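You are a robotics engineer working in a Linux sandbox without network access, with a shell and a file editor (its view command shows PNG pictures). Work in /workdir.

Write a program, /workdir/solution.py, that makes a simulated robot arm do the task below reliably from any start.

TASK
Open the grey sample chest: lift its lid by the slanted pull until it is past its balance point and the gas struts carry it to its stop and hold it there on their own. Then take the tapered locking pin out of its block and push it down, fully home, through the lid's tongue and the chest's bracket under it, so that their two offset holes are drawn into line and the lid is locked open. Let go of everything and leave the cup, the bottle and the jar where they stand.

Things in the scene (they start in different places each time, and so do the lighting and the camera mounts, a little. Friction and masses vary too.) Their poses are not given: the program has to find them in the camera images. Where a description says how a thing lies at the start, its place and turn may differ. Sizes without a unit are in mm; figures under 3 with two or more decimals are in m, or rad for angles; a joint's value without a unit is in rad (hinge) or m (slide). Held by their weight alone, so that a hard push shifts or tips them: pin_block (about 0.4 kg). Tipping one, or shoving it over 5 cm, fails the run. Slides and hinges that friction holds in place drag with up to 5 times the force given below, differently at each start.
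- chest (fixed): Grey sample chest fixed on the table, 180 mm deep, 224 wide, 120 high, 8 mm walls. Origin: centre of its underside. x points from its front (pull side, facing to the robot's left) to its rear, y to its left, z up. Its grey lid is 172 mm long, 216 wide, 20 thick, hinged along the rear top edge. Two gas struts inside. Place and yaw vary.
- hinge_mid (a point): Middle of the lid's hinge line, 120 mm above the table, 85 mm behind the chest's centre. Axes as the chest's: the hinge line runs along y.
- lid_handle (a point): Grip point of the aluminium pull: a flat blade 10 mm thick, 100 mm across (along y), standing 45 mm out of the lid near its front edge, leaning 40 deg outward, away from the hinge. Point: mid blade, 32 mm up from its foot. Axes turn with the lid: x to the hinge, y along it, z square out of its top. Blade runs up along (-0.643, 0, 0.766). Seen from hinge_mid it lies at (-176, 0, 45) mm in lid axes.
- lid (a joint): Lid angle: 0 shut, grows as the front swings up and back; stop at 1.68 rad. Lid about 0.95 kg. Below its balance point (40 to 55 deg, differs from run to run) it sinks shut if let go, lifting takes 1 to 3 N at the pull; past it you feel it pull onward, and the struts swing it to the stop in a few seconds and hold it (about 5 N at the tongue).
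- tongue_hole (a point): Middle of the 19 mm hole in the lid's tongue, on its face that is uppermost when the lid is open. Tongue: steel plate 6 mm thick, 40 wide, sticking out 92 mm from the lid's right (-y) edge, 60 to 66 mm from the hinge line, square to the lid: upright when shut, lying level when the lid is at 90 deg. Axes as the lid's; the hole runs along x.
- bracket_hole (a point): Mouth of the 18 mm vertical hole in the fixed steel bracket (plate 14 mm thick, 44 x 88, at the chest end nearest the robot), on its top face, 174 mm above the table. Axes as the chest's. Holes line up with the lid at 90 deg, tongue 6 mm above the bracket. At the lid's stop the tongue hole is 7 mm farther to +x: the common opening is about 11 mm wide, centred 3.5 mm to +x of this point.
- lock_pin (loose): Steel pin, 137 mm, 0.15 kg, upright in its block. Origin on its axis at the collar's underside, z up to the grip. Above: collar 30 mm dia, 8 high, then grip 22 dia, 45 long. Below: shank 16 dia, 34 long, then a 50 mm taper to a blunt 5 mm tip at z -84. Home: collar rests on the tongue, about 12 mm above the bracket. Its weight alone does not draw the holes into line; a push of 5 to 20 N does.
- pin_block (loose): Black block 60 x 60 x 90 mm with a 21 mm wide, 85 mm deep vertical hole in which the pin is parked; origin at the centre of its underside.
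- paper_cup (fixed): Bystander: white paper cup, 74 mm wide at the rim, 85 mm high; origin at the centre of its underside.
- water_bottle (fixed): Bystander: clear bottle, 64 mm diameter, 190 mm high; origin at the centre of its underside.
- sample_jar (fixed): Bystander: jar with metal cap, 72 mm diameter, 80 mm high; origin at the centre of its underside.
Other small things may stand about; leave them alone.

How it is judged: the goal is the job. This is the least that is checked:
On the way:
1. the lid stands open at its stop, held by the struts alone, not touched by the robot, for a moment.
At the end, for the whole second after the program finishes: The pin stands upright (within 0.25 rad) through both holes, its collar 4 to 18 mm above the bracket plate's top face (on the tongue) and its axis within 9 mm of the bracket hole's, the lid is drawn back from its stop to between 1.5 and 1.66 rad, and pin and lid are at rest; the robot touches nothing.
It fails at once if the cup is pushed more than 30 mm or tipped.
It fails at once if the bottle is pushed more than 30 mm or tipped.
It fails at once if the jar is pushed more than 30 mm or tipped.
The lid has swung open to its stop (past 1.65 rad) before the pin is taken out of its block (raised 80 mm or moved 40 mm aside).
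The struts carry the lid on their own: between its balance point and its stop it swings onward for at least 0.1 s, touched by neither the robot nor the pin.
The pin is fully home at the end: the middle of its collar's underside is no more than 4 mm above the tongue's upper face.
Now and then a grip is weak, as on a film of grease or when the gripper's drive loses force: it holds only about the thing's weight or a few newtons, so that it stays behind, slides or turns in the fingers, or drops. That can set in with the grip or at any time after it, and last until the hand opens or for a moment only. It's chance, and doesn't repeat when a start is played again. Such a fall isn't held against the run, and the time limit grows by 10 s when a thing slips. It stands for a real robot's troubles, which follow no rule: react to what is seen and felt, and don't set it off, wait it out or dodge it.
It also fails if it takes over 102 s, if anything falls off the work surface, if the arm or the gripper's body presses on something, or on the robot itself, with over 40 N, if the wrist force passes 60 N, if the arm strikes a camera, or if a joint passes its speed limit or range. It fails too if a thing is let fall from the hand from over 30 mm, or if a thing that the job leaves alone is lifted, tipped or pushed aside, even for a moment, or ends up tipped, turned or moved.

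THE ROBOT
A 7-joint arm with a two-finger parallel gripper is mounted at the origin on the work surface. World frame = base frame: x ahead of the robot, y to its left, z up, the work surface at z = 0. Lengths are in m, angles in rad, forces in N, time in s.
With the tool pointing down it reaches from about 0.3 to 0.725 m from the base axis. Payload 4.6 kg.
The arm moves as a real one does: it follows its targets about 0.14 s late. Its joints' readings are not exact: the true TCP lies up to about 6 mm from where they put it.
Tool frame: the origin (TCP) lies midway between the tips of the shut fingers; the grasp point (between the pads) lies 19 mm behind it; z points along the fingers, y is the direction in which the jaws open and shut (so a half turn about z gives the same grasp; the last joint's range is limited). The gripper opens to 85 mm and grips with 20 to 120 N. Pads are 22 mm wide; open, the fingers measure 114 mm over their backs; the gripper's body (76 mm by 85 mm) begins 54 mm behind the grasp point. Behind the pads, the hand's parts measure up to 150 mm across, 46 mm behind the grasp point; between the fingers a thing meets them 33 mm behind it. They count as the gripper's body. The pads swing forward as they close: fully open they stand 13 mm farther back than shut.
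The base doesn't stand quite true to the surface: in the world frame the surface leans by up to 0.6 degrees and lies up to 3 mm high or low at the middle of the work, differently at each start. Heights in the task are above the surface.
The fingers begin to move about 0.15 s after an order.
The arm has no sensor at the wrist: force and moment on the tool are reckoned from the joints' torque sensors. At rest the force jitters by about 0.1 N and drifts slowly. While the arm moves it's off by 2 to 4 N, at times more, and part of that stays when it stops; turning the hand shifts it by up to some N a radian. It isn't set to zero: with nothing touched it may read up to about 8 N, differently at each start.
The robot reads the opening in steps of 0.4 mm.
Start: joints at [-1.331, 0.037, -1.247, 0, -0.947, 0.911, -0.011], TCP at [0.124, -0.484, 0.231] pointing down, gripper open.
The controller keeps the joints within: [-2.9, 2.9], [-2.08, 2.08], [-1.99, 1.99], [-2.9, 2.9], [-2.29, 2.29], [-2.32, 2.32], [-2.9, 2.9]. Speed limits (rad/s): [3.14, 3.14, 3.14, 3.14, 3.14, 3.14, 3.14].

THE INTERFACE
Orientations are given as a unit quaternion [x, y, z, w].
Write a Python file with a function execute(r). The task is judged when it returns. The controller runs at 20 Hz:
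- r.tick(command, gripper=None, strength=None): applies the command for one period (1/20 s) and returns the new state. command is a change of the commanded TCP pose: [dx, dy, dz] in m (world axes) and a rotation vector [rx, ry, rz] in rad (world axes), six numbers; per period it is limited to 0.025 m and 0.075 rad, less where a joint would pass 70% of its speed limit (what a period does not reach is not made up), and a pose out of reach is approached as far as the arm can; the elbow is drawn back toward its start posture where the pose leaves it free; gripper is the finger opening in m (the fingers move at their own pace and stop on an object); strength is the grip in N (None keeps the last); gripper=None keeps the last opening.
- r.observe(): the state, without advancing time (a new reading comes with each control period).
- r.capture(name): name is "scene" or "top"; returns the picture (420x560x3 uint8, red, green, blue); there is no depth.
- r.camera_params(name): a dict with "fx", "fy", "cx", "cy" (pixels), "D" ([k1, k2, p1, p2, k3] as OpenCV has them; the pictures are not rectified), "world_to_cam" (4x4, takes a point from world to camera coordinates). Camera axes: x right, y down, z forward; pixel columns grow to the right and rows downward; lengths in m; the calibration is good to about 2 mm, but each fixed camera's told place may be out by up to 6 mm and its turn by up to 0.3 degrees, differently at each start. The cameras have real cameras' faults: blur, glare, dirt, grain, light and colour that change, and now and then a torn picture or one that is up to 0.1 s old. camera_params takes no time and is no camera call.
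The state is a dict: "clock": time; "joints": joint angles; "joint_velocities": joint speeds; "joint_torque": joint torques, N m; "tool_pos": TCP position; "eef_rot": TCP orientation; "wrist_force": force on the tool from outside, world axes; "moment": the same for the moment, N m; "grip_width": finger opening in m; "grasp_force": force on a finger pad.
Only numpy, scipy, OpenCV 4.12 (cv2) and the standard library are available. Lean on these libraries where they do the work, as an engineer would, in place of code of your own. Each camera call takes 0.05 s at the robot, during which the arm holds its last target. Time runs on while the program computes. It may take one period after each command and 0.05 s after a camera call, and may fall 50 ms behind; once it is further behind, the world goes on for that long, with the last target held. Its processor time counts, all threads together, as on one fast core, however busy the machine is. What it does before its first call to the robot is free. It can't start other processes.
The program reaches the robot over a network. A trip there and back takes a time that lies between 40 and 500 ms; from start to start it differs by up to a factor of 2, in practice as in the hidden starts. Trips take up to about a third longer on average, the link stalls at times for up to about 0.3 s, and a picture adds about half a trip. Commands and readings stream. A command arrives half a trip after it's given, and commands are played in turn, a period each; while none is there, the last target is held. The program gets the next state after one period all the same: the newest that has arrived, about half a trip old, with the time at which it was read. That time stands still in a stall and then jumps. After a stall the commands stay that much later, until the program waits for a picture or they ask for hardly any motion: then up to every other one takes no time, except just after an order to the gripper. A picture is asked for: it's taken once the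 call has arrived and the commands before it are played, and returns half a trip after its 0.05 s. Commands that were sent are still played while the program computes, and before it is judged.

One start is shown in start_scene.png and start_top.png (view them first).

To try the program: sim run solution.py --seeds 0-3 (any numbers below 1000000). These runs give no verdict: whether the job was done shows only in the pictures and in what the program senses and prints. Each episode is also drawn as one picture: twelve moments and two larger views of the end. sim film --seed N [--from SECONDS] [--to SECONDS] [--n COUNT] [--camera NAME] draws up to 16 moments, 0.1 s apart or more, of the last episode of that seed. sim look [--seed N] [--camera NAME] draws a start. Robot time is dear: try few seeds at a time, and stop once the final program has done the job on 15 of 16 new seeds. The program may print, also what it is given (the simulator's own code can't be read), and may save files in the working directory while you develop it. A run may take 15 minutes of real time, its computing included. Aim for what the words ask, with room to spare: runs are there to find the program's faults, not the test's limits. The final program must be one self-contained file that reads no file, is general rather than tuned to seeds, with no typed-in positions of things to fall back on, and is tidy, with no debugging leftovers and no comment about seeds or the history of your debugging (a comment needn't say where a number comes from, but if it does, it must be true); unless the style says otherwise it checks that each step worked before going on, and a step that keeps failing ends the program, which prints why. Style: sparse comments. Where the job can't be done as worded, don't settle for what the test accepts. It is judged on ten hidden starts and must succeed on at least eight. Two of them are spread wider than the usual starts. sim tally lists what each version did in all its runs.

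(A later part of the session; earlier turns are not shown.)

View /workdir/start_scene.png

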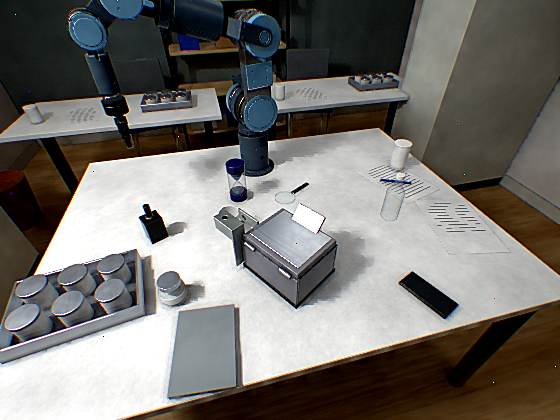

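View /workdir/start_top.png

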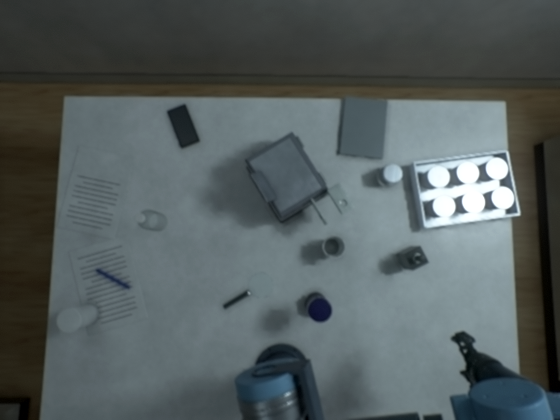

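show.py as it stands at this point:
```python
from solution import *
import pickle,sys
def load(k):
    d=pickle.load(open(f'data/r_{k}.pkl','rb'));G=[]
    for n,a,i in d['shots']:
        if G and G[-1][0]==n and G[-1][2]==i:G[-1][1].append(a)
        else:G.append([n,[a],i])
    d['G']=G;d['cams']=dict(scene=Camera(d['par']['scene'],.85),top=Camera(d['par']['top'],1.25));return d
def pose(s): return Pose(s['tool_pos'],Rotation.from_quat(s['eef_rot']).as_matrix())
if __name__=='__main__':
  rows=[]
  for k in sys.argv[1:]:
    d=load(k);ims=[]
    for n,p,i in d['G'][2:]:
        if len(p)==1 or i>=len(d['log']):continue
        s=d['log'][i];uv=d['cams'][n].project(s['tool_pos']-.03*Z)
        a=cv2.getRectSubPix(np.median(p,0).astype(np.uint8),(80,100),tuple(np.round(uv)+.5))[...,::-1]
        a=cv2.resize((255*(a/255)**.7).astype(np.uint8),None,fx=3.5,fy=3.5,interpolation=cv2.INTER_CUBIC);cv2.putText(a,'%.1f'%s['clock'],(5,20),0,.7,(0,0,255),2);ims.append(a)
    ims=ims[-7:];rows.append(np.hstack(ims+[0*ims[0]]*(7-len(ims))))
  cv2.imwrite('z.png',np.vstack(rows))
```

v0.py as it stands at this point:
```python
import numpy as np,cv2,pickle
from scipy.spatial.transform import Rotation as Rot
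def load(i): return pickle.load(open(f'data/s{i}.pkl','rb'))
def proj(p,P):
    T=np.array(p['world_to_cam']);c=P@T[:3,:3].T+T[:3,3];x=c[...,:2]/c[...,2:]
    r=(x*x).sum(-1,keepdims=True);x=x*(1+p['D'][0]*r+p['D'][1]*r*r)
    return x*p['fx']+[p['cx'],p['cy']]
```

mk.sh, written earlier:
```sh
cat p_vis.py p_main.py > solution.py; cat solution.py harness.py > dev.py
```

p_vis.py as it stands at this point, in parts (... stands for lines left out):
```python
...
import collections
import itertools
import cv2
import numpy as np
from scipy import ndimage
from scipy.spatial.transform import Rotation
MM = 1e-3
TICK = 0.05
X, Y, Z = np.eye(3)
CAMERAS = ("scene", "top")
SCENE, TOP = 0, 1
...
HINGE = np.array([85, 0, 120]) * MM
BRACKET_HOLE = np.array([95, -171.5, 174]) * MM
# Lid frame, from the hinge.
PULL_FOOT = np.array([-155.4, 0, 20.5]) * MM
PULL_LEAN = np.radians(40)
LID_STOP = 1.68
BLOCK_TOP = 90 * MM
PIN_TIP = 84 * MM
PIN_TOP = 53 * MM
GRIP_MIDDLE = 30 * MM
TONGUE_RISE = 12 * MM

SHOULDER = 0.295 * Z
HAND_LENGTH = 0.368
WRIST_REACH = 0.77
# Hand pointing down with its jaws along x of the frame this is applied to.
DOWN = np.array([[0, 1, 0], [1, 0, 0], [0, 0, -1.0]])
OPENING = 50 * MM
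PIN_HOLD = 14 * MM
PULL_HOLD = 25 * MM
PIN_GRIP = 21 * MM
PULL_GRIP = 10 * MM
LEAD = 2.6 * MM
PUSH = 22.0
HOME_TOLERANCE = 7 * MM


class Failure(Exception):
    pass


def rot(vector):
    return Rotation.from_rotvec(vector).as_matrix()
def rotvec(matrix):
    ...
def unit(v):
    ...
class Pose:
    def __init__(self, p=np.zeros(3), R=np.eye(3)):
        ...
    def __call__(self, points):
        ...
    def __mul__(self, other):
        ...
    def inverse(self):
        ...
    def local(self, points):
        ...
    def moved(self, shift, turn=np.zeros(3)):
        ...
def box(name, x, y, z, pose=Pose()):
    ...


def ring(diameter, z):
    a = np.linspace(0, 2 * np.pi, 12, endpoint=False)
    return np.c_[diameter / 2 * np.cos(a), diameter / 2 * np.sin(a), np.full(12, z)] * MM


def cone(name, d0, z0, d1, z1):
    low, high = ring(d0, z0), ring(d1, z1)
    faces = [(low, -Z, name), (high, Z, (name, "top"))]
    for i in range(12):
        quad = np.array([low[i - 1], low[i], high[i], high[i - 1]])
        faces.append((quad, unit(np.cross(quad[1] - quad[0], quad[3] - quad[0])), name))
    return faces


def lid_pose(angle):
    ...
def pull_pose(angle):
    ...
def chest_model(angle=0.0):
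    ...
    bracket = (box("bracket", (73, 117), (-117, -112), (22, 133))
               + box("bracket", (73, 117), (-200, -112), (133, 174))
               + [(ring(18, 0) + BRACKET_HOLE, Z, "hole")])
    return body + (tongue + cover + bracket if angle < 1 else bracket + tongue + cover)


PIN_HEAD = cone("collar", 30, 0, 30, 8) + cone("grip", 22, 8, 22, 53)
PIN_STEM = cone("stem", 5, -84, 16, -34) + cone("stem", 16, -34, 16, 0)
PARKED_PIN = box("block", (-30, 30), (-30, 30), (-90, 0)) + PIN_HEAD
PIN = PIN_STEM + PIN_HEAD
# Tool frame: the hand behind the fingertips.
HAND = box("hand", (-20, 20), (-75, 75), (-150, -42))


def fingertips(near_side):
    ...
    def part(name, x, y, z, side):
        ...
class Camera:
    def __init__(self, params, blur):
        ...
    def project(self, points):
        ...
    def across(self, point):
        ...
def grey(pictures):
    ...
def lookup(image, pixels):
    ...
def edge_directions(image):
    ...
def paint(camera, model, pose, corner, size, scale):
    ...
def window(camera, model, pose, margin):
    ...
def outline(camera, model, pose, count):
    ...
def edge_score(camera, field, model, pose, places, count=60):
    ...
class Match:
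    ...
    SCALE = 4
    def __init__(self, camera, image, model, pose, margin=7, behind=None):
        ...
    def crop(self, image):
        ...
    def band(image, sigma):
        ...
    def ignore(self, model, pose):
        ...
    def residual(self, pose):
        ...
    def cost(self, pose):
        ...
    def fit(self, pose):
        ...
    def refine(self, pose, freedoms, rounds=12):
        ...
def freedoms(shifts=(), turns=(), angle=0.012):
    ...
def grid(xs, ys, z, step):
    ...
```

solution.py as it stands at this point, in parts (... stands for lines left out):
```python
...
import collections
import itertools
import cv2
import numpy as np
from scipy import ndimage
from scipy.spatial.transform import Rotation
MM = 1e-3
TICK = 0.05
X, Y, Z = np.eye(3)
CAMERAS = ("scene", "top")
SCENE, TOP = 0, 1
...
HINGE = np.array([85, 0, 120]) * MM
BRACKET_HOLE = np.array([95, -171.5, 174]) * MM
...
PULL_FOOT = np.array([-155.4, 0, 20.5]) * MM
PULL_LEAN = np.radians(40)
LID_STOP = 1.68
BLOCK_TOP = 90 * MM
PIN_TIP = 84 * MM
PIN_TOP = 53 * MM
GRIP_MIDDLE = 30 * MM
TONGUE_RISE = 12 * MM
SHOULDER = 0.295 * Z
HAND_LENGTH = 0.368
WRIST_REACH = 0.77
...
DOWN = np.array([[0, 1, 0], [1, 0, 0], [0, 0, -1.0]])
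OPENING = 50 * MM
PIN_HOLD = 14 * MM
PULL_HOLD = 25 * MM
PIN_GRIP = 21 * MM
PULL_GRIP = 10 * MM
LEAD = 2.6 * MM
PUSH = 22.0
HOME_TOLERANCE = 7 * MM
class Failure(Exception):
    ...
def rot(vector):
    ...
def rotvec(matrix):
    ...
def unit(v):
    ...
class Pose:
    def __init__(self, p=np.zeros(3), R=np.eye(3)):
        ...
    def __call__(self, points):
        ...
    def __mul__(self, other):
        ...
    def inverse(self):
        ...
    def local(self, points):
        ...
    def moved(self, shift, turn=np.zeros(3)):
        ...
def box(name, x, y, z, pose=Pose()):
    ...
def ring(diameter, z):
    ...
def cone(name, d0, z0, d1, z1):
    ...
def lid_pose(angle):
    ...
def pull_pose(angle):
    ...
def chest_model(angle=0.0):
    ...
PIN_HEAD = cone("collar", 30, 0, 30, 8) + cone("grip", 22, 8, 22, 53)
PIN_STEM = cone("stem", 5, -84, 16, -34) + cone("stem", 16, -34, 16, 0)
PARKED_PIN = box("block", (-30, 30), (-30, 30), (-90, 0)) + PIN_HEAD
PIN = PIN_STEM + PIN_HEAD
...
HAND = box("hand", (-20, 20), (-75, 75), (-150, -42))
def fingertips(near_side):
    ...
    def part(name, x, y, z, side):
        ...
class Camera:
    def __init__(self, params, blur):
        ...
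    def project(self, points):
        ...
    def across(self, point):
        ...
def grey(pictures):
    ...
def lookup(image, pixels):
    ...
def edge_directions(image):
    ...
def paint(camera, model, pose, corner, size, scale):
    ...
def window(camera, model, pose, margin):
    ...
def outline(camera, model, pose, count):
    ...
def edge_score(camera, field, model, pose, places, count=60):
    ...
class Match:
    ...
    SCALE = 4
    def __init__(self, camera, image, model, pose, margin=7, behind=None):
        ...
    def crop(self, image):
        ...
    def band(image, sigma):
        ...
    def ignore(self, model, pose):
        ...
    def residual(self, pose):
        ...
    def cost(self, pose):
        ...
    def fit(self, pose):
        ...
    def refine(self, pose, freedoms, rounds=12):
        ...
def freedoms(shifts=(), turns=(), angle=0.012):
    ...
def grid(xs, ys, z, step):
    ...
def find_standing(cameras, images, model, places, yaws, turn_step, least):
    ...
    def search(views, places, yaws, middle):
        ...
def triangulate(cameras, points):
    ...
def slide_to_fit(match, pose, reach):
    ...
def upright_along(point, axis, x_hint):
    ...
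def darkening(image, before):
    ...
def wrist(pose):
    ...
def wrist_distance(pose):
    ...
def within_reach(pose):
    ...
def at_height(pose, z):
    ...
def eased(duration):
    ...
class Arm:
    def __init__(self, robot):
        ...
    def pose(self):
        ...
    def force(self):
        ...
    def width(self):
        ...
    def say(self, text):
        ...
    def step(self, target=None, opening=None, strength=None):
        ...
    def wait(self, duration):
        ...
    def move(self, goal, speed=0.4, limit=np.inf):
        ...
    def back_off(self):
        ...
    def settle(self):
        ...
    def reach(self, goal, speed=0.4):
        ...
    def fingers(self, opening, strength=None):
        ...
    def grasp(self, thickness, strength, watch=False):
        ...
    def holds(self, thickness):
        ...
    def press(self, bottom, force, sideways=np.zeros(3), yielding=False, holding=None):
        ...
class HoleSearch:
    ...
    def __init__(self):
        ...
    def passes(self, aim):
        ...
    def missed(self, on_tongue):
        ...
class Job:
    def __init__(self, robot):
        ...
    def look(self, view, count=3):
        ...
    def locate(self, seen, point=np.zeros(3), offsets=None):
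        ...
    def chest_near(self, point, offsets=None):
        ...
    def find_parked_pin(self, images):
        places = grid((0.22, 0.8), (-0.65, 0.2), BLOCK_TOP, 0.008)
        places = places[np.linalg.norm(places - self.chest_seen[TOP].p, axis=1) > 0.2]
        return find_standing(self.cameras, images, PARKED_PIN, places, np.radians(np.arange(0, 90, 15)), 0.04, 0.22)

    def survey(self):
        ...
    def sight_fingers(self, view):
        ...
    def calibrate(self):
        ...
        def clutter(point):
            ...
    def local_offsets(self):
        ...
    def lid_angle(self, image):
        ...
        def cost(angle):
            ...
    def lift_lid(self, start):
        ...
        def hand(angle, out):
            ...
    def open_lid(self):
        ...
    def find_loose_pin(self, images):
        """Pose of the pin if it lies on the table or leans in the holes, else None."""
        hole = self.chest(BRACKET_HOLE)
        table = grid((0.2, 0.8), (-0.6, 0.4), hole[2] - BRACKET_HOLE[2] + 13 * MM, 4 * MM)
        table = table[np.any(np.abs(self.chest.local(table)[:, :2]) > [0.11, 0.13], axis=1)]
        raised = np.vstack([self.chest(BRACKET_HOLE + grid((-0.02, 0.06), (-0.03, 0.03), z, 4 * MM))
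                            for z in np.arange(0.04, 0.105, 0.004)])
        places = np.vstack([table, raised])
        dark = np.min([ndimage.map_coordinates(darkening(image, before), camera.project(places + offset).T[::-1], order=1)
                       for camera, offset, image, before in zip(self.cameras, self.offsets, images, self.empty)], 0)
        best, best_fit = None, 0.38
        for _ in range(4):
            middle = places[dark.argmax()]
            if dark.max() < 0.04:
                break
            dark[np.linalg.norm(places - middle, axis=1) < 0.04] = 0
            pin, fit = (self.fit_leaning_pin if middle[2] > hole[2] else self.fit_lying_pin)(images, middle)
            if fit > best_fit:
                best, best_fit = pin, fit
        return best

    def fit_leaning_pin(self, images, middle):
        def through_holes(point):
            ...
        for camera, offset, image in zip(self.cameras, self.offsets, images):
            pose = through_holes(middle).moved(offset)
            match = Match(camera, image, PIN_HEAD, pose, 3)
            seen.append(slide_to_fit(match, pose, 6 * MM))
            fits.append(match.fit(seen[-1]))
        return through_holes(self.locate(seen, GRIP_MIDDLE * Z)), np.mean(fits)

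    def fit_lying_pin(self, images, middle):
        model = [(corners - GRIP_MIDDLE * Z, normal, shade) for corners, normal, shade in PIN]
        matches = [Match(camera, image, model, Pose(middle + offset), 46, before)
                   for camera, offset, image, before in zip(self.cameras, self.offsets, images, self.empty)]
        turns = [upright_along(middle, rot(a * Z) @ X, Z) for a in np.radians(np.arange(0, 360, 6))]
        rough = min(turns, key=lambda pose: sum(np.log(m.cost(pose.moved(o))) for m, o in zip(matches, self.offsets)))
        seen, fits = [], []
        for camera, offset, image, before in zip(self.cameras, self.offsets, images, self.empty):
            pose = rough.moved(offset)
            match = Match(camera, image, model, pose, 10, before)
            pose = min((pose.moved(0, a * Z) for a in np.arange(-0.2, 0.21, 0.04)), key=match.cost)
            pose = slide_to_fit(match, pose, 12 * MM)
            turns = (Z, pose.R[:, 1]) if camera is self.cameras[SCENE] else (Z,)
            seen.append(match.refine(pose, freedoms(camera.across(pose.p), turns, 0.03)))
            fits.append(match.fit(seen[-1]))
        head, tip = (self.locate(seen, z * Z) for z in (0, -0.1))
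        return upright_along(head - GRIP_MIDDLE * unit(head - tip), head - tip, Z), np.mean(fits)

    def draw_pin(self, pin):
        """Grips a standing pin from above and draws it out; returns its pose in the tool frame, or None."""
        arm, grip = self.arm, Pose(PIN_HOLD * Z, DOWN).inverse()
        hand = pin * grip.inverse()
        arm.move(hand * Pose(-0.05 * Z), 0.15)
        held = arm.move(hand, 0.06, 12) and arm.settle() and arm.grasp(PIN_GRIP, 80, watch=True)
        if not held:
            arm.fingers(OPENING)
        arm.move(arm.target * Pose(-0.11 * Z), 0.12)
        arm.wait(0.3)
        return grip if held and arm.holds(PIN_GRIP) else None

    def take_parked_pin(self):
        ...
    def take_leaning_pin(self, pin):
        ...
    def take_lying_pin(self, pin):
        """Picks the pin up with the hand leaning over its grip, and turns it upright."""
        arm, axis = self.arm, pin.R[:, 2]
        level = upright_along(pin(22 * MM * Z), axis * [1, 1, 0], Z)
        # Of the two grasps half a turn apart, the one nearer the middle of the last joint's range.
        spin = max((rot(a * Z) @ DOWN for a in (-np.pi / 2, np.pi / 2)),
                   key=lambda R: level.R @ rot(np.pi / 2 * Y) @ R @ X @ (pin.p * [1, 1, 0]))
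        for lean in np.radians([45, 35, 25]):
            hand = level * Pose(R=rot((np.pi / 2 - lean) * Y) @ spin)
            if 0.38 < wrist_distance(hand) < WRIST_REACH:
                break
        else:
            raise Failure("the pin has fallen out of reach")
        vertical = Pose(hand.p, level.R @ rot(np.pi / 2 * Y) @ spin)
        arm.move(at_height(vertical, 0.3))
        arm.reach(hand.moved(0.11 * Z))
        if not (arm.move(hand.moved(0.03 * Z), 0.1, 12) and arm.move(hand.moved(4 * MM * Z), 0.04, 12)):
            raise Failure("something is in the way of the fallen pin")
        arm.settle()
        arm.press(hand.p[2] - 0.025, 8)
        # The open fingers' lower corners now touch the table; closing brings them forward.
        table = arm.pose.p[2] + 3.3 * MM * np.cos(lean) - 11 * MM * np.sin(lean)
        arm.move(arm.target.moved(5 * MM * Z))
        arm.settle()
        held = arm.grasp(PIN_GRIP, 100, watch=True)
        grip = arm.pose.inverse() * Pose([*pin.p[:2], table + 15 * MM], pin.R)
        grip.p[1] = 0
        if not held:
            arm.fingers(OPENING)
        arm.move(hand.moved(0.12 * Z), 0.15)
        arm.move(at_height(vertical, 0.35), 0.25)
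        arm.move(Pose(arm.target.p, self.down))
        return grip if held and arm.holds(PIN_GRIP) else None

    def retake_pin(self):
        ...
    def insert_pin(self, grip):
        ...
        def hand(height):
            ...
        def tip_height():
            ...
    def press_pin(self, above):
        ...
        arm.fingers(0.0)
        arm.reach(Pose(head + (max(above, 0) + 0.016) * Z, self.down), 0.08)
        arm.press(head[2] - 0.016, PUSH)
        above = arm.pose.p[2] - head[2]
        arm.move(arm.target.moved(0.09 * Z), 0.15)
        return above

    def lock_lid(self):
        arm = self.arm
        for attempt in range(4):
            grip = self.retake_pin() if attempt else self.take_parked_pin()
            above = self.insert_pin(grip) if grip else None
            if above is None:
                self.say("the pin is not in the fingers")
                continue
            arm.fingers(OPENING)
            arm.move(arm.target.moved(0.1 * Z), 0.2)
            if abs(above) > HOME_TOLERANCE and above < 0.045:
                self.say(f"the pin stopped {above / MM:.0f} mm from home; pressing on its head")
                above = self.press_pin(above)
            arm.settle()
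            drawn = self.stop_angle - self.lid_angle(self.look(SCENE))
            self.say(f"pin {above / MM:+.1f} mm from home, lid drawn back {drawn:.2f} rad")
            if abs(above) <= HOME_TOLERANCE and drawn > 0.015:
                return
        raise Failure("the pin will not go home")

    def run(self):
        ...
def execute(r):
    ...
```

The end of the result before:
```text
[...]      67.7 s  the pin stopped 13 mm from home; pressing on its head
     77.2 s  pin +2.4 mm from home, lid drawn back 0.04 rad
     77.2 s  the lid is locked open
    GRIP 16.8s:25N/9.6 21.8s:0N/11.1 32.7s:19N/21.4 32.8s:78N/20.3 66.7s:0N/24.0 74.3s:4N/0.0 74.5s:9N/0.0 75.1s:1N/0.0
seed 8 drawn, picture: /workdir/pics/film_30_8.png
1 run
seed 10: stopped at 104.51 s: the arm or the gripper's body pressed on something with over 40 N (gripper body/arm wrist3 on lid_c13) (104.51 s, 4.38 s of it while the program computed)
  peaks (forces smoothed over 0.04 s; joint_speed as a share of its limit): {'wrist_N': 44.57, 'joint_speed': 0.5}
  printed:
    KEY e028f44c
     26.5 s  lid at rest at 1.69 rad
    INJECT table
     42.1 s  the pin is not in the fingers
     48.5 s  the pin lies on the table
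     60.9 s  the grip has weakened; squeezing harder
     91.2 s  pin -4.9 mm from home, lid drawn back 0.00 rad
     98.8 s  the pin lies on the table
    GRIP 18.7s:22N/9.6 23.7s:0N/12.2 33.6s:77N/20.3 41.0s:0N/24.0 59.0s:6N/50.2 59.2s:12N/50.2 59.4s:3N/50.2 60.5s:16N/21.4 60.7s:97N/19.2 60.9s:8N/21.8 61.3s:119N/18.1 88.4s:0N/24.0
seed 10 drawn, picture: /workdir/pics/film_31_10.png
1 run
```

```bash
cd /workdir; sim film --seed 10 --from 56 --to 104.4 --n 16; python3 -c "
from show import *
np.set_printoptions(precision=1,suppress=True,linewidth=160)
L=load('e028f44c')['log']
for l in L[::2]:
    if 58.5<l['clock']<62.5: print('%.2f'%l['clock'],l['tool_pos']*1e3,l['wrist_force'],'%.1f %.1f'%(l['grip_width']*1e3,l['grasp_force']),l['g'])
for l in L[::25]:
    if 62<l['clock']: print('%.2f'%l['clock'],l['tool_pos']*1e3,l['wrist_force'],'%.1f %.1f'%(l['grip_width']*1e3,l['grasp_force']),l['joints'])
"
```

View /workdir/pics/film_31_10.png

```text
picture: /workdir/pics/part_1_10.png
58.53 [ 303.2 -366.1    5.3] [0.6 0.2 6.5] 50.2 0.0 None
58.63 [ 303.3 -366.1    4.6] [0.6 0.4 5.9] 50.2 0.0 None
58.73 [ 303.3 -366.1    4. ] [0.6 0.5 6. ] 50.2 0.0 None
58.82 [ 303.3 -366.1    3.5] [0.6 0.5 5.9] 50.2 0.0 None
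58.93 [ 303.3 -366.1    2.9] [ 1.4  0.8 10.2] 50.2 2.2 None
59.02 [ 303.3 -366.1    2.7] [ 2.9  1.7 18.7] 50.2 6.4 None
59.09 [ 303.2 -366.1    2.6] [ 3.3  2.5 24.5] 50.2 9.1 None
59.23 [ 303.2 -366.1    2.4] [ 3.5  4.2 32.9] 50.2 13.6 None
59.33 [ 303.3 -366.2    2.6] [ 0.7  5.1 25.4] 50.2 11.0 None
59.43 [ 303.9 -366.3    3.4] [1.6 1.1 2.9] 50.2 0.0 None
59.51 [ 304.2 -366.3    4.9] [2.2 1.4 2.2] 50.2 0.0 None
59.63 [ 303.4 -366.2    6.9] [2.5 1.4 2.7] 50.2 0.0 None
59.73 [ 303.2 -366.1    7.2] [2.5 1.2 2.8] 50.2 0.0 0.037000000000000005
59.84 [ 303.2 -366.1    7.5] [2.6 0.8 2.3] 50.2 0.0 0.033
59.94 [ 303.2 -366.     7.6] [2.5 0.7 2.4] 50.2 0.0 0.028999999999999998
60.02 [ 303.3 -366.     7.7] [2.4 0.6 2.6] 50.2 0.0 0.024999999999999994
60.13 [ 303.3 -365.9    7.7] [2.3 0.4 2.6] 40.6 0.0 0.02099999999999999
60.23 [ 303.3 -365.9    7.8] [2.4 0.5 2.4] 31.4 0.0 None
60.33 [ 303.3 -366.     7.9] [2.4 0.6 2.5] 27.3 0.0 None
60.42 [ 303.3 -366.     7.9] [2.5 0.6 2.5] 24.0 0.1 None
60.53 [ 303.3 -366.     8. ] [2.5 1.1 3. ] 21.4 16.4 None
60.61 [ 303.3 -366.     8. ] [2.7 1.  2.8] 21.4 16.5 None
60.73 [ 303.3 -366.1    8.2] [2.8 1.4 5.3] 19.2 96.8 None
60.83 [ 303.3 -366.1    8.2] [2.6 1.3 6.9] 18.8 98.6 None
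60.92 [ 303.3 -366.1    8.2] [2.2 0.6 3.3] 21.8 8.2 None
61.03 [ 303.3 -366.1    8.2] [2.1 0.6 3.3] 21.8 7.1 None
61.13 [ 303.2 -366.1    8.2] [2.5 0.6 2.7] 21.8 6.9 None
61.21 [ 303.3 -366.1    9.1] [2.5 0.9 1.4] 21.8 6.4 None
61.32 [ 303.2 -366.    13.7] [3.3 1.6 1.1] 18.1 118.9 None
61.44 [ 303.2 -365.9   23.7] [2.8 0.6 1. ] 18.1 118.9 None
61.53 [ 303.3 -366.    33.7] [ 1.8 -0.1  0.6] 18.1 118.9 None
61.63 [ 303.4 -366.1   46.4] [ 1.4  0.2 -0.7] 18.1 118.9 None
61.73 [ 303.4 -366.1   60.4] [ 2.1 -0.6  0. ] 18.1 118.9 None
61.82 [ 303.4 -366.2   72.4] [ 2.9  0.5 -1. ] 18.1 118.9 None
61.93 [ 303.4 -366.2   88.7] [ 2.9 -0.5  0.2] 18.1 118.9 None
62.02 [ 303.4 -366.2  100.5] [1.2 1.1 1.5] 18.1 118.9 None
62.12 [ 303.4 -366.2  110.6] [0.9 1.8 0.2] 18.1 118.9 None
62.23 [ 303.4 -366.2  120.5] [1.  0.7 0.4] 18.1 118.9 None
62.34 [ 303.3 -366.2  126. ] [1.  1.8 1. ] 18.1 118.9 None
62.43 [ 303.4 -366.1  128.2] [ 0.7  1.4 -0.2] 18.1 118.9 None
62.23 [ 303.4 -366.2  120.5] [1.  0.7 0.4] 18.1 118.9 [-0.3  0.4 -1.4 -0.6 -0.9  0.9 -0.9]
63.48 [ 303.  -365.3  313.8] [3.7 2.7 0.7] 18.1 119.0 [-0.8  0.  -1.1 -0.1 -1.   1.1 -1.4]
64.73 [ 303.3 -366.1  350.3] [0.7 1.8 2.6] 18.1 119.1 [-0.9  0.  -1.   0.  -1.   1.1 -1. ]
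65.98 [ 387.3 -248.5  345.2] [1.9 0.2 1. ] 18.1 119.0 [-0.9  0.2 -0.9  0.4 -1.   1.3 -1.6]
67.24 [ 469.8 -134.4  341.1] [ 4.6  3.4 -0.6] 18.1 119.1 [-0.7  0.5 -0.7  0.6 -0.9  1.5 -2.1]
68.44 [ 493.2 -102.   310.7] [2.2 3.4 1.9] 18.1 119.1 [-0.7  0.5 -0.8  0.6 -0.8  1.5 -2.1]
69.73 [ 493.2 -101.9  305. ] [3.1 3.1 2.3] 18.1 119.1 [-0.7  0.5 -0.8  0.6 -0.8  1.5 -2.1]
70.98 [ 493.3 -102.   297.8] [3.8 3.2 2.4] 18.1 119.1 [-0.7  0.5 -0.8  0.6 -0.8  1.4 -2.1]
72.23 [ 493.2 -101.9  290.4] [3.4 3.5 2.2] 18.1 119.1 [-0.7  0.5 -0.8  0.6 -0.8  1.4 -2.1]
73.48 [ 493.2 -101.9  283. ] [3.1 3.3 2.4] 18.1 119.1 [-0.7  0.5 -0.9  0.6 -0.8  1.4 -2.1]
74.73 [ 493.2 -101.9  275.6] [3.3 3.7 1.7] 18.1 119.1 [-0.7  0.5 -0.9  0.6 -0.8  1.4 -2.1]
75.98 [ 493.2 -101.9  268.6] [2.6 4.1 1.5] 18.1 119.1 [-0.7  0.5 -0.9  0.6 -0.9  1.4 -2.1]
77.23 [ 493.2 -101.7  261.1] [3.  4.  1.5] 18.1 119.1 [-0.7  0.5 -0.9  0.6 -0.9  1.4 -2.1]
78.44 [ 493.1 -101.   253.7] [2.6 4.5 1. ] 18.1 119.1 [-0.7  0.5 -0.9  0.6 -0.9  1.4 -2.2]
79.73 [ 493.  -100.4  246.3] [ 4.3  3.7 -0.1] 18.1 119.1 [-0.7  0.5 -0.9  0.6 -0.9  1.3 -2.2]
80.97 [492.9 -99.8 239.2] [4.6 4.  0.6] 18.1 119.1 [-0.7  0.5 -0.9  0.6 -0.9  1.3 -2.2]
82.22 [492.8 -99.5 231.8] [5.  3.9 1. ] 18.1 119.1 [-0.7  0.5 -0.9  0.6 -0.9  1.3 -2.2]
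83.47 [492.8 -99.5 224.2] [4.4 4.8 1.7] 18.1 119.1 [-0.7  0.5 -1.   0.6 -0.9  1.3 -2.2]
84.72 [492.8 -99.5 216.6] [3.6 5.  1.5] 18.1 119.1 [-0.7  0.5 -1.   0.6 -0.9  1.3 -2.2]
85.98 [492.8 -99.5 209.1] [3.7 5.1 1. ] 18.1 119.1 [-0.7  0.5 -1.   0.6 -0.9  1.3 -2.2]
87.24 [492.8 -99.5 201.6] [4.2 5.2 2.7] 18.1 119.1 [-0.7  0.5 -1.   0.6 -0.9  1.3 -2.2]
88.48 [492.9 -99.4 198.8] [4.7 3.8 4.4] 35.1 0.0 [-0.7  0.5 -1.   0.6 -0.9  1.3 -2.2]
89.74 [492.8 -99.3 298.5] [2.  1.7 1.1] 49.8 0.0 [-0.7  0.5 -0.8  0.6 -0.9  1.4 -2.1]
92.13 [493.2 -99.4 330.2] [3.8 2.7 1.3] 49.8 0.0 [-0.7  0.5 -0.8  0.7 -0.8  1.5 -2. ]
93.37 [492.7 -99.9 330.4] [1.2 1.3 3.3] 49.8 0.0 [-0.5  0.1 -1.1  0.3 -0.9  1.1 -1.1]
94.63 [ 479.8 -113.1  329.2] [3.9 2.4 2.2] 49.8 0.0 [-0.2  0.1 -1.   0.  -0.9  1.1 -0.3]
95.88 [ 203.4 -401.3  306.4] [2.  3.5 1.9] 49.8 0.0 [-1.1 -0.1 -1.2  0.  -1.   1.  -0.1]
100.60 [ 124.8 -484.1  300.2] [0.5 3.5 1.2] 49.8 0.0 [-1.3  0.1 -1.1  0.  -0.9  1.1 -0. ]
101.85 [ 438.5 -301.1  300. ] [-0.6  3.2  1.9] 49.8 0.0 [-0.6  0.2 -1.   0.  -0.9  1.1  0.8]
103.09 [ 506.2 -261.8  172.8] [-0.   3.4  2.2] 49.8 0.0 [-0.   0.  -1.5 -0.6 -0.9  0.7  1.5]
104.34 [ 506.9 -260.9  111.2] [1.2 3.2 2.5] 49.8 0.0 [ 0.1  0.1 -1.7 -0.8 -0.8  0.6  1.8]
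```

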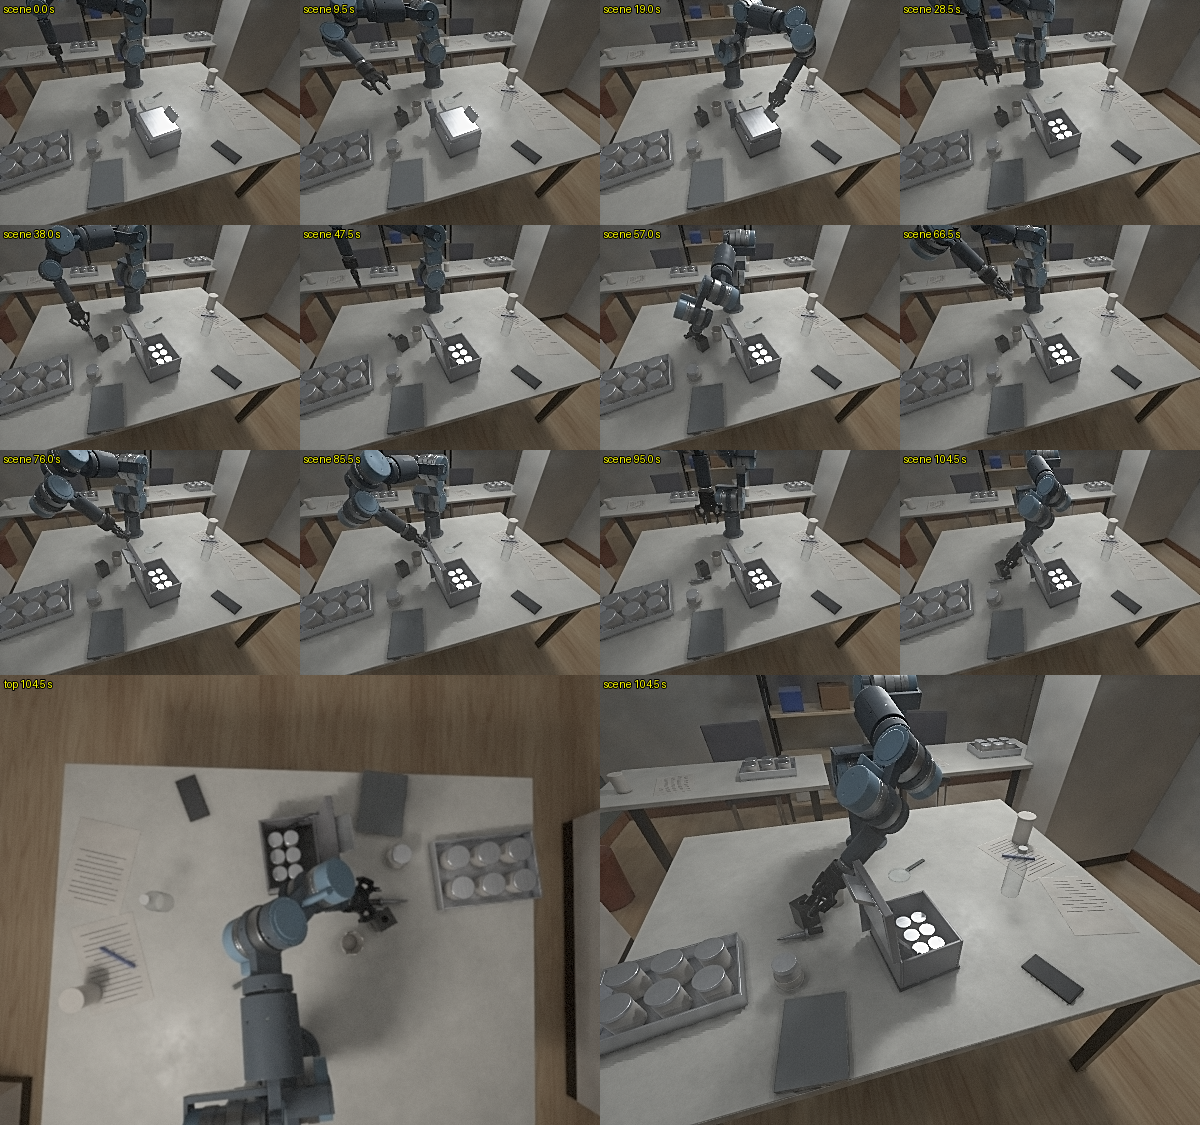

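```bash
cd /workdir; sim film --seed 10 --from 61 --to 70 --n 6; python3 -c "
import cv2;print(cv2.imread('pics/part_2_10.png').shape)"
```

View /workdir/pics/part_2_10.png

```text
picture: /workdir/pics/part_2_10.png
(600, 1200, 3)
```

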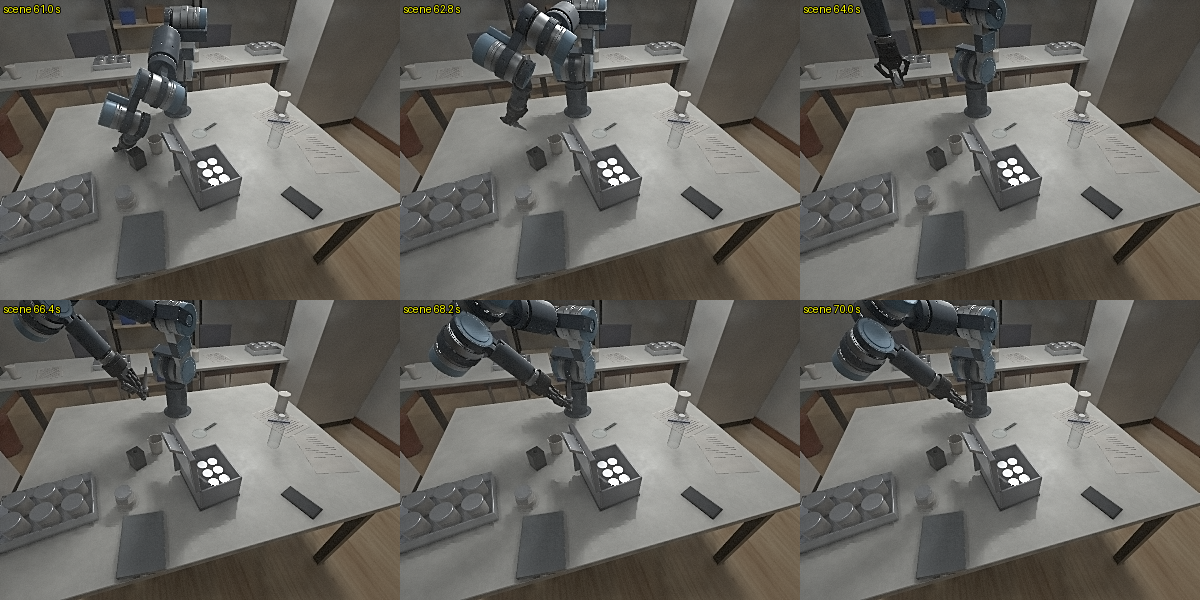

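```bash
cd /workdir; cat > t11.py <<'E'
from show import *
np.set_printoptions(precision=3,suppress=True,linewidth=160)
ims=[]
for k in('e028f44c','1daed47f'):
    d=load(k);j=Job.__new__(Job);j.say=print;j.cameras=list(d['cams'].values());j.offsets=[np.zeros(3)]*2;j.empty=[grey(p) for n,p,i in d['G'][:2]]
    j.chest_seen=find_standing(j.cameras,j.empty,chest_model(),grid((.38,.86),(-.25,.45),0,.012),np.radians(np.arange(-131,-14,6)),.012,.3)
    class A: pose=pose(d['log'][d['G'][2][2]])
    j.arm=A;j.look=lambda v:grey(d['G'][2+v][1]);j.offsets=[j.sight_fingers(0),j.sight_fingers(1)];j.chest=j.chest_near(BRACKET_HOLE)
    for g in range(4,len(d['G'])):
      if d['G'][g][0]=='top':
        G=d['G'][g-1:g+1];im=[grey(p) for n,p,i in G];f0=Job.fit_lying_pin
        def f(images,m):
            o=f0(j,images,m);print('  ',m,o[0].p,o[0].R[:,2],round(o[1],2));return o
        j.fit_lying_pin=f;p=j.find_loose_pin(im);print(k,p.p,p.R[:,2]);r=[]
        for (n,P,i),c in zip(G,j.cameras):
            uv=np.round(c.project(p(.03*Z)));a=cv2.getRectSubPix(np.mean(P,0).astype(np.uint8),(91,91),tuple(uv))[...,::-1]
            a=cv2.resize((255*(a/a.max())**.6).astype(np.uint8),None,fx=6,fy=6,interpolation=cv2.INTER_CUBIC)
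            for z in(53,0,-84):cv2.circle(a,tuple(np.round((c.project(p(z*MM*Z))-uv+45.5)*6).astype(int)),3,(0,0,255))
            r.append(a)
        ims.append(np.vstack(r))
cv2.imwrite('z.png',np.hstack(ims))
E
python3 t11.py
```

View /workdir/z.png

```text
   [ 0.312 -0.36   0.009] [ 0.286 -0.379  0.007] [0.807 0.587 0.065] 0.47
   [ 0.768 -0.192  0.009] [ 0.758 -0.222  0.002] [0.219 0.976 0.017] 0.08
   [ 0.352 -0.348  0.009] [ 0.333 -0.353  0.008] [0.903 0.374 0.212] 0.2
e028f44c [ 0.286 -0.379  0.007] [0.807 0.587 0.065]
   [ 0.504 -0.248  0.009] [ 0.509 -0.283  0.012] [-0.078  0.996 -0.044] 0.4
   [ 0.516 -0.288  0.009] [ 0.473 -0.292 -0.014] [ 0.851  0.281 -0.444] 0.08
   [ 0.512 -0.352  0.009] [ 0.504 -0.315  0.002] [ 0.025 -1.     0.003] 0.09
   [ 0.768 -0.192  0.009] [ 0.758 -0.222  0.001] [0.21  0.977 0.045] 0.08
e028f44c [ 0.509 -0.283  0.012] [-0.078  0.996 -0.044]
   [ 0.56  -0.136  0.007] [ 0.526 -0.142  0.01 ] [0.991 0.133 0.021] 0.6
   [ 0.66  -0.004  0.007] [0.683 0.013 0.002] [-0.838 -0.457 -0.297] 0.13
   [ 0.456 -0.148  0.007] [ 0.532 -0.141  0.032] [-0.992 -0.108 -0.058] 0.33
   [0.696 0.016 0.007] [ 0.697  0.032 -0.04 ] [-0.873 -0.487 -0.021] 0.11
1daed47f [ 0.526 -0.142  0.01 ] [0.991 0.133 0.021]
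```

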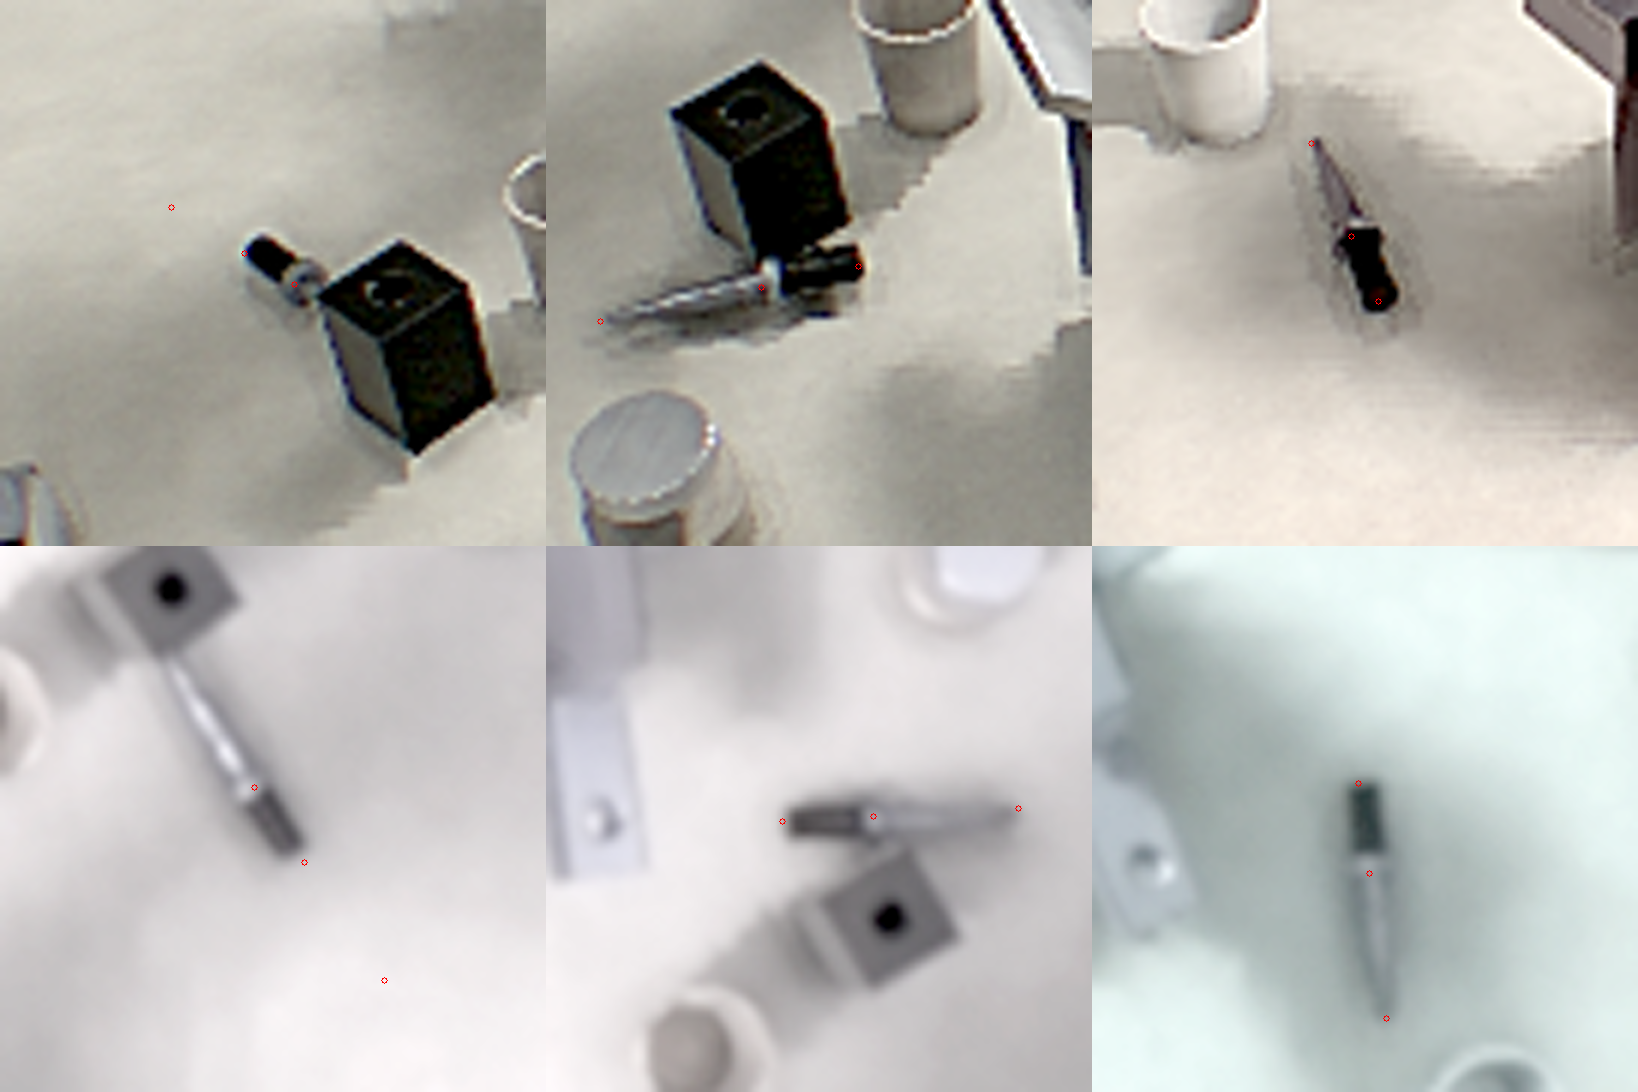

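```bash
cd /workdir; python3 - <<'E'
s=open('p_vis.py').read()
s=s.replace('def cone(name, d0, z0, d1, z1):','def cone(name, d0, z0, d1, z1, shiny=False):')
s=s.replace('quad[3] - quad[0])), name))','quad[3] - quad[0])), (name, i) if shiny else name))')
s=s.replace('''cone("stem", 5, -84, 16, -34) + cone("stem", 16, -34, 16, 0)''','''cone("stem", 5, -84, 16, -34, shiny=True) + cone("stem", 16, -34, 16, 0, shiny=True)''')
open('p_vis.py','w').write(s)
s=open('p_main.py').read()
a=s.index("    def fit_lying_pin");b=s.index("    def draw_pin")
s=s[:a]+'''    def fit_lying_pin(self, images, middle):
        """The pin lies level on its collar, so the top view alone fixes its pose."""
        camera, offset = self.cameras[TOP], self.offsets[TOP]
        model = [(corners - GRIP_MIDDLE * Z, normal, shade) for corners, normal, shade in PIN]
        turns = [upright_along(middle + offset, rot(a * Z) @ X, Z) for a in np.radians(np.arange(0, 360, 5))]
        match = Match(camera, images[TOP], model, Pose(middle + offset), 42, self.empty[TOP])
        pose = min(turns, key=match.cost)
        match = Match(camera, images[TOP], model, pose, 8, self.empty[TOP])
        pose = min((pose * Pose(s * Z) for s in np.arange(-12, 13, 3) * MM), key=match.cost)
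        pose = match.refine(pose, freedoms((X, Y), (Z,), 0.03))
        return pose.moved(-offset) * Pose(-GRIP_MIDDLE * Z), match.fit(pose)

    def clears_chest(self, hand):
        """Whether the hand and the wrist behind it keep off the open chest and its bracket."""
        back = np.linspace(0.02, 0.4, 20)
        points = self.chest.local(hand(-back[:, None] * Z))
        solids = [([-0.09, -0.115, 0], [0.1, 0.115, 0.12]), ([0.08, -0.11, 0.1], [0.165, 0.11, 0.31]),
                  ([0.07, -0.2, 0.13], [0.125, -0.11, 0.19])]
        return all(np.all(np.linalg.norm(points - np.clip(points, low, high), axis=1) > np.minimum(back + 0.02, 0.075))
                   for low, high in solids)

'''+s[b:]
s=s.replace("hole[2] - BRACKET_HOLE[2] + 13 * MM","hole[2] - BRACKET_HOLE[2] + COLLAR_RADIUS").replace("table + 15 * MM","table + COLLAR_RADIUS")
s=s.replace('''        arm, axis = self.arm, pin.R[:, 2]
        level = upright_along(pin(22 * MM * Z), axis * [1, 1, 0], Z)
''','''        arm, level = self.arm, pin * Pose(22 * MM * Z)
''')
s=s.replace('''np.radians([45, 35, 25])''','''np.radians([45, 35, 25, 15])''').replace('''            if 0.38 < wrist_distance(hand) < WRIST_REACH:
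''','''            if 0.38 < wrist_distance(hand) < WRIST_REACH and all(self.clears_chest(hand.moved(z * Z)) for z in (0, 0.11)):
''').replace("the pin has fallen out of reach","the pin has fallen where the hand cannot get at it")
s=s.replace('''        level = upright''','''XX''')
s=s.replace("pin * Pose(22 * MM * Z)\n","pin * Pose((22 + 0) * MM * Z)\n") if 0 else s
s=s.replace('''        places = places[np.linalg.norm(places - self.chest_seen[TOP].p, axis=1) > 0.2]
''','''        shade = cv2.GaussianBlur(images[SCENE], (0, 0), 2) / cv2.GaussianBlur(images[SCENE], (0, 0), 25)
        dark = lookup(shade, self.cameras[SCENE].project(places - 0.03 * Z)[None])[0] < 0.8
        places = places[dark & (np.linalg.norm(places - self.chest_seen[TOP].p, axis=1) > 0.2)]
''')
s=s.replace('''        places = grid((0.22, 0.8), (-0.65, 0.2), BLOCK_TOP, 0.008)''','''        places = grid((0.22, 0.8), (-0.65, 0.2), BLOCK_TOP, 0.006)''')
s=s.replace('''            arm.fingers(OPENING)
            arm.move(arm.target.moved(0.1 * Z), 0.2)
''','''            if self.lid_drawn() < LEAST_DRAW and self.lid_drawn() < LEAST_DRAW:
                raise Failure("the pin has gone down without drawing the lid back; it is not in the holes")
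            arm.fingers(OPENING)
            arm.move(arm.target.moved(0.1 * Z), 0.2)
''').replace("drawn = self.stop_angle - self.lid_angle(self.look(SCENE))","drawn = self.lid_drawn()").replace("drawn > 0.015","drawn >= LEAST_DRAW")
s=s.replace('''    def lock_lid(self):''','''    def lid_drawn(self):
        return self.stop_angle - self.lid_angle(self.look(SCENE))

    def lock_lid(self):''')
open('p_main.py','w').write(s)
s=open('p_vis.py').read()
s=s.replace("GRIP_MIDDLE = 30 * MM\n","GRIP_MIDDLE = 30 * MM\nCOLLAR_RADIUS = 15 * MM\n").replace("HOME_TOLERANCE = 7 * MM\n","HOME_TOLERANCE = 7 * MM\nLEAST_DRAW = 0.015\n")
open('p_vis.py','w').write(s)
E
sh mk.sh; python3 t11.py; cat > t12.py <<'E'
from solution import *
from v0 import load
for i in range(12):
    d=load(i);j=Job.__new__(Job);j.cameras=cams=[Camera(d['par']['scene'],.85),Camera(d['par']['top'],1.25)];im=[grey(d[n][:3]) for n in('scene','top')]
    j.chest_seen=find_standing(cams,im,chest_model(),grid((.38,.86),(-.25,.45),0,.012),np.radians(np.arange(-131,-14,6)),.012,.3)
    b=j.find_parked_pin(im);sh=cv2.GaussianBlur(im[0],(0,0),2)/cv2.GaussianBlur(im[0],(0,0),25)
    print(i,b[1].p.round(3),(b[0].p-b[1].p).round(3),lookup(sh,cams[0].project(b[0].p-.03*Z)[None,None]))
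E
python3 t12.py
```

View /workdir/z.png

```text
   [ 0.312 -0.36   0.011] [ 0.332 -0.345  0.011] [-0.83  -0.558  0.   ] 0.55
   [ 0.772 -0.192  0.011] [ 0.789 -0.19   0.011] [-0.983 -0.183  0.   ] 0.34
   [ 0.364 -0.34   0.011] [ 0.366 -0.336  0.011] [0.888 0.461 0.   ] 0.36
e028f44c [ 0.332 -0.345  0.011] [-0.83  -0.558  0.   ]
   [ 0.504 -0.248  0.011] [ 0.507 -0.285  0.011] [-0.037  0.999  0.   ] 0.65
   [ 0.516 -0.288  0.011] [ 0.471 -0.288  0.011] [0.871 0.491 0.   ] 0.14
   [ 0.512 -0.344  0.011] [ 0.506 -0.318  0.011] [-0.025 -1.     0.   ] 0.4
   [ 0.768 -0.192  0.011] [ 0.789 -0.189  0.011] [-0.98 -0.2   0.  ] 0.33
e028f44c [ 0.507 -0.285  0.011] [-0.037  0.999  0.   ]
   [ 0.56  -0.136  0.009] [ 0.527 -0.14   0.009] [0.995 0.104 0.   ] 0.62
   [ 0.456 -0.148  0.009] [ 0.492 -0.144  0.009] [-0.989 -0.145  0.   ] 0.29
   [ 0.66  -0.004  0.009] [0.688 0.018 0.009] [-0.892 -0.452  0.   ] 0.29
   [0.7   0.016 0.009] [0.699 0.024 0.009] [-0.896 -0.445  0.   ] 0.2
1daed47f [ 0.527 -0.14   0.009] [0.995 0.104 0.   ]
0 [ 0.564 -0.27   0.09 ] [-0.013 -0.003  0.   ] [[0.38664022]]
1 [ 0.4   -0.227  0.09 ] [ 0.009 -0.01   0.   ] [[0.31131083]]
2 [ 0.442 -0.234  0.09 ] [-0.001  0.002  0.   ] [[0.23819843]]
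3 [ 0.517 -0.383  0.09 ] [0.007 0.004 0.   ] [[0.314213]]
4 [ 0.537 -0.246  0.09 ] [-0.005 -0.003  0.   ] [[0.4477708]]
5 [ 0.447 -0.42   0.09 ] [ 0.008 -0.006  0.   ] [[0.2623906]]
6 [ 0.525 -0.317  0.09 ] [0.002 0.002 0.   ] [[0.35105157]]
7 [ 0.485 -0.32   0.09 ] [-0.001  0.002  0.   ] [[0.33471695]]
8 [ 0.557 -0.365  0.09 ] [0.008 0.001 0.   ] [[0.4742671]]
9 [ 0.549 -0.318  0.09 ] [-0.007 -0.001  0.   ] [[0.35158402]]
10 [ 0.441 -0.28   0.09 ] [0.003 0.003 0.   ] [[0.2716511]]
11 [ 0.413 -0.415  0.09 ] [ 0.006 -0.004  0.   ] [[0.24396974]]
```

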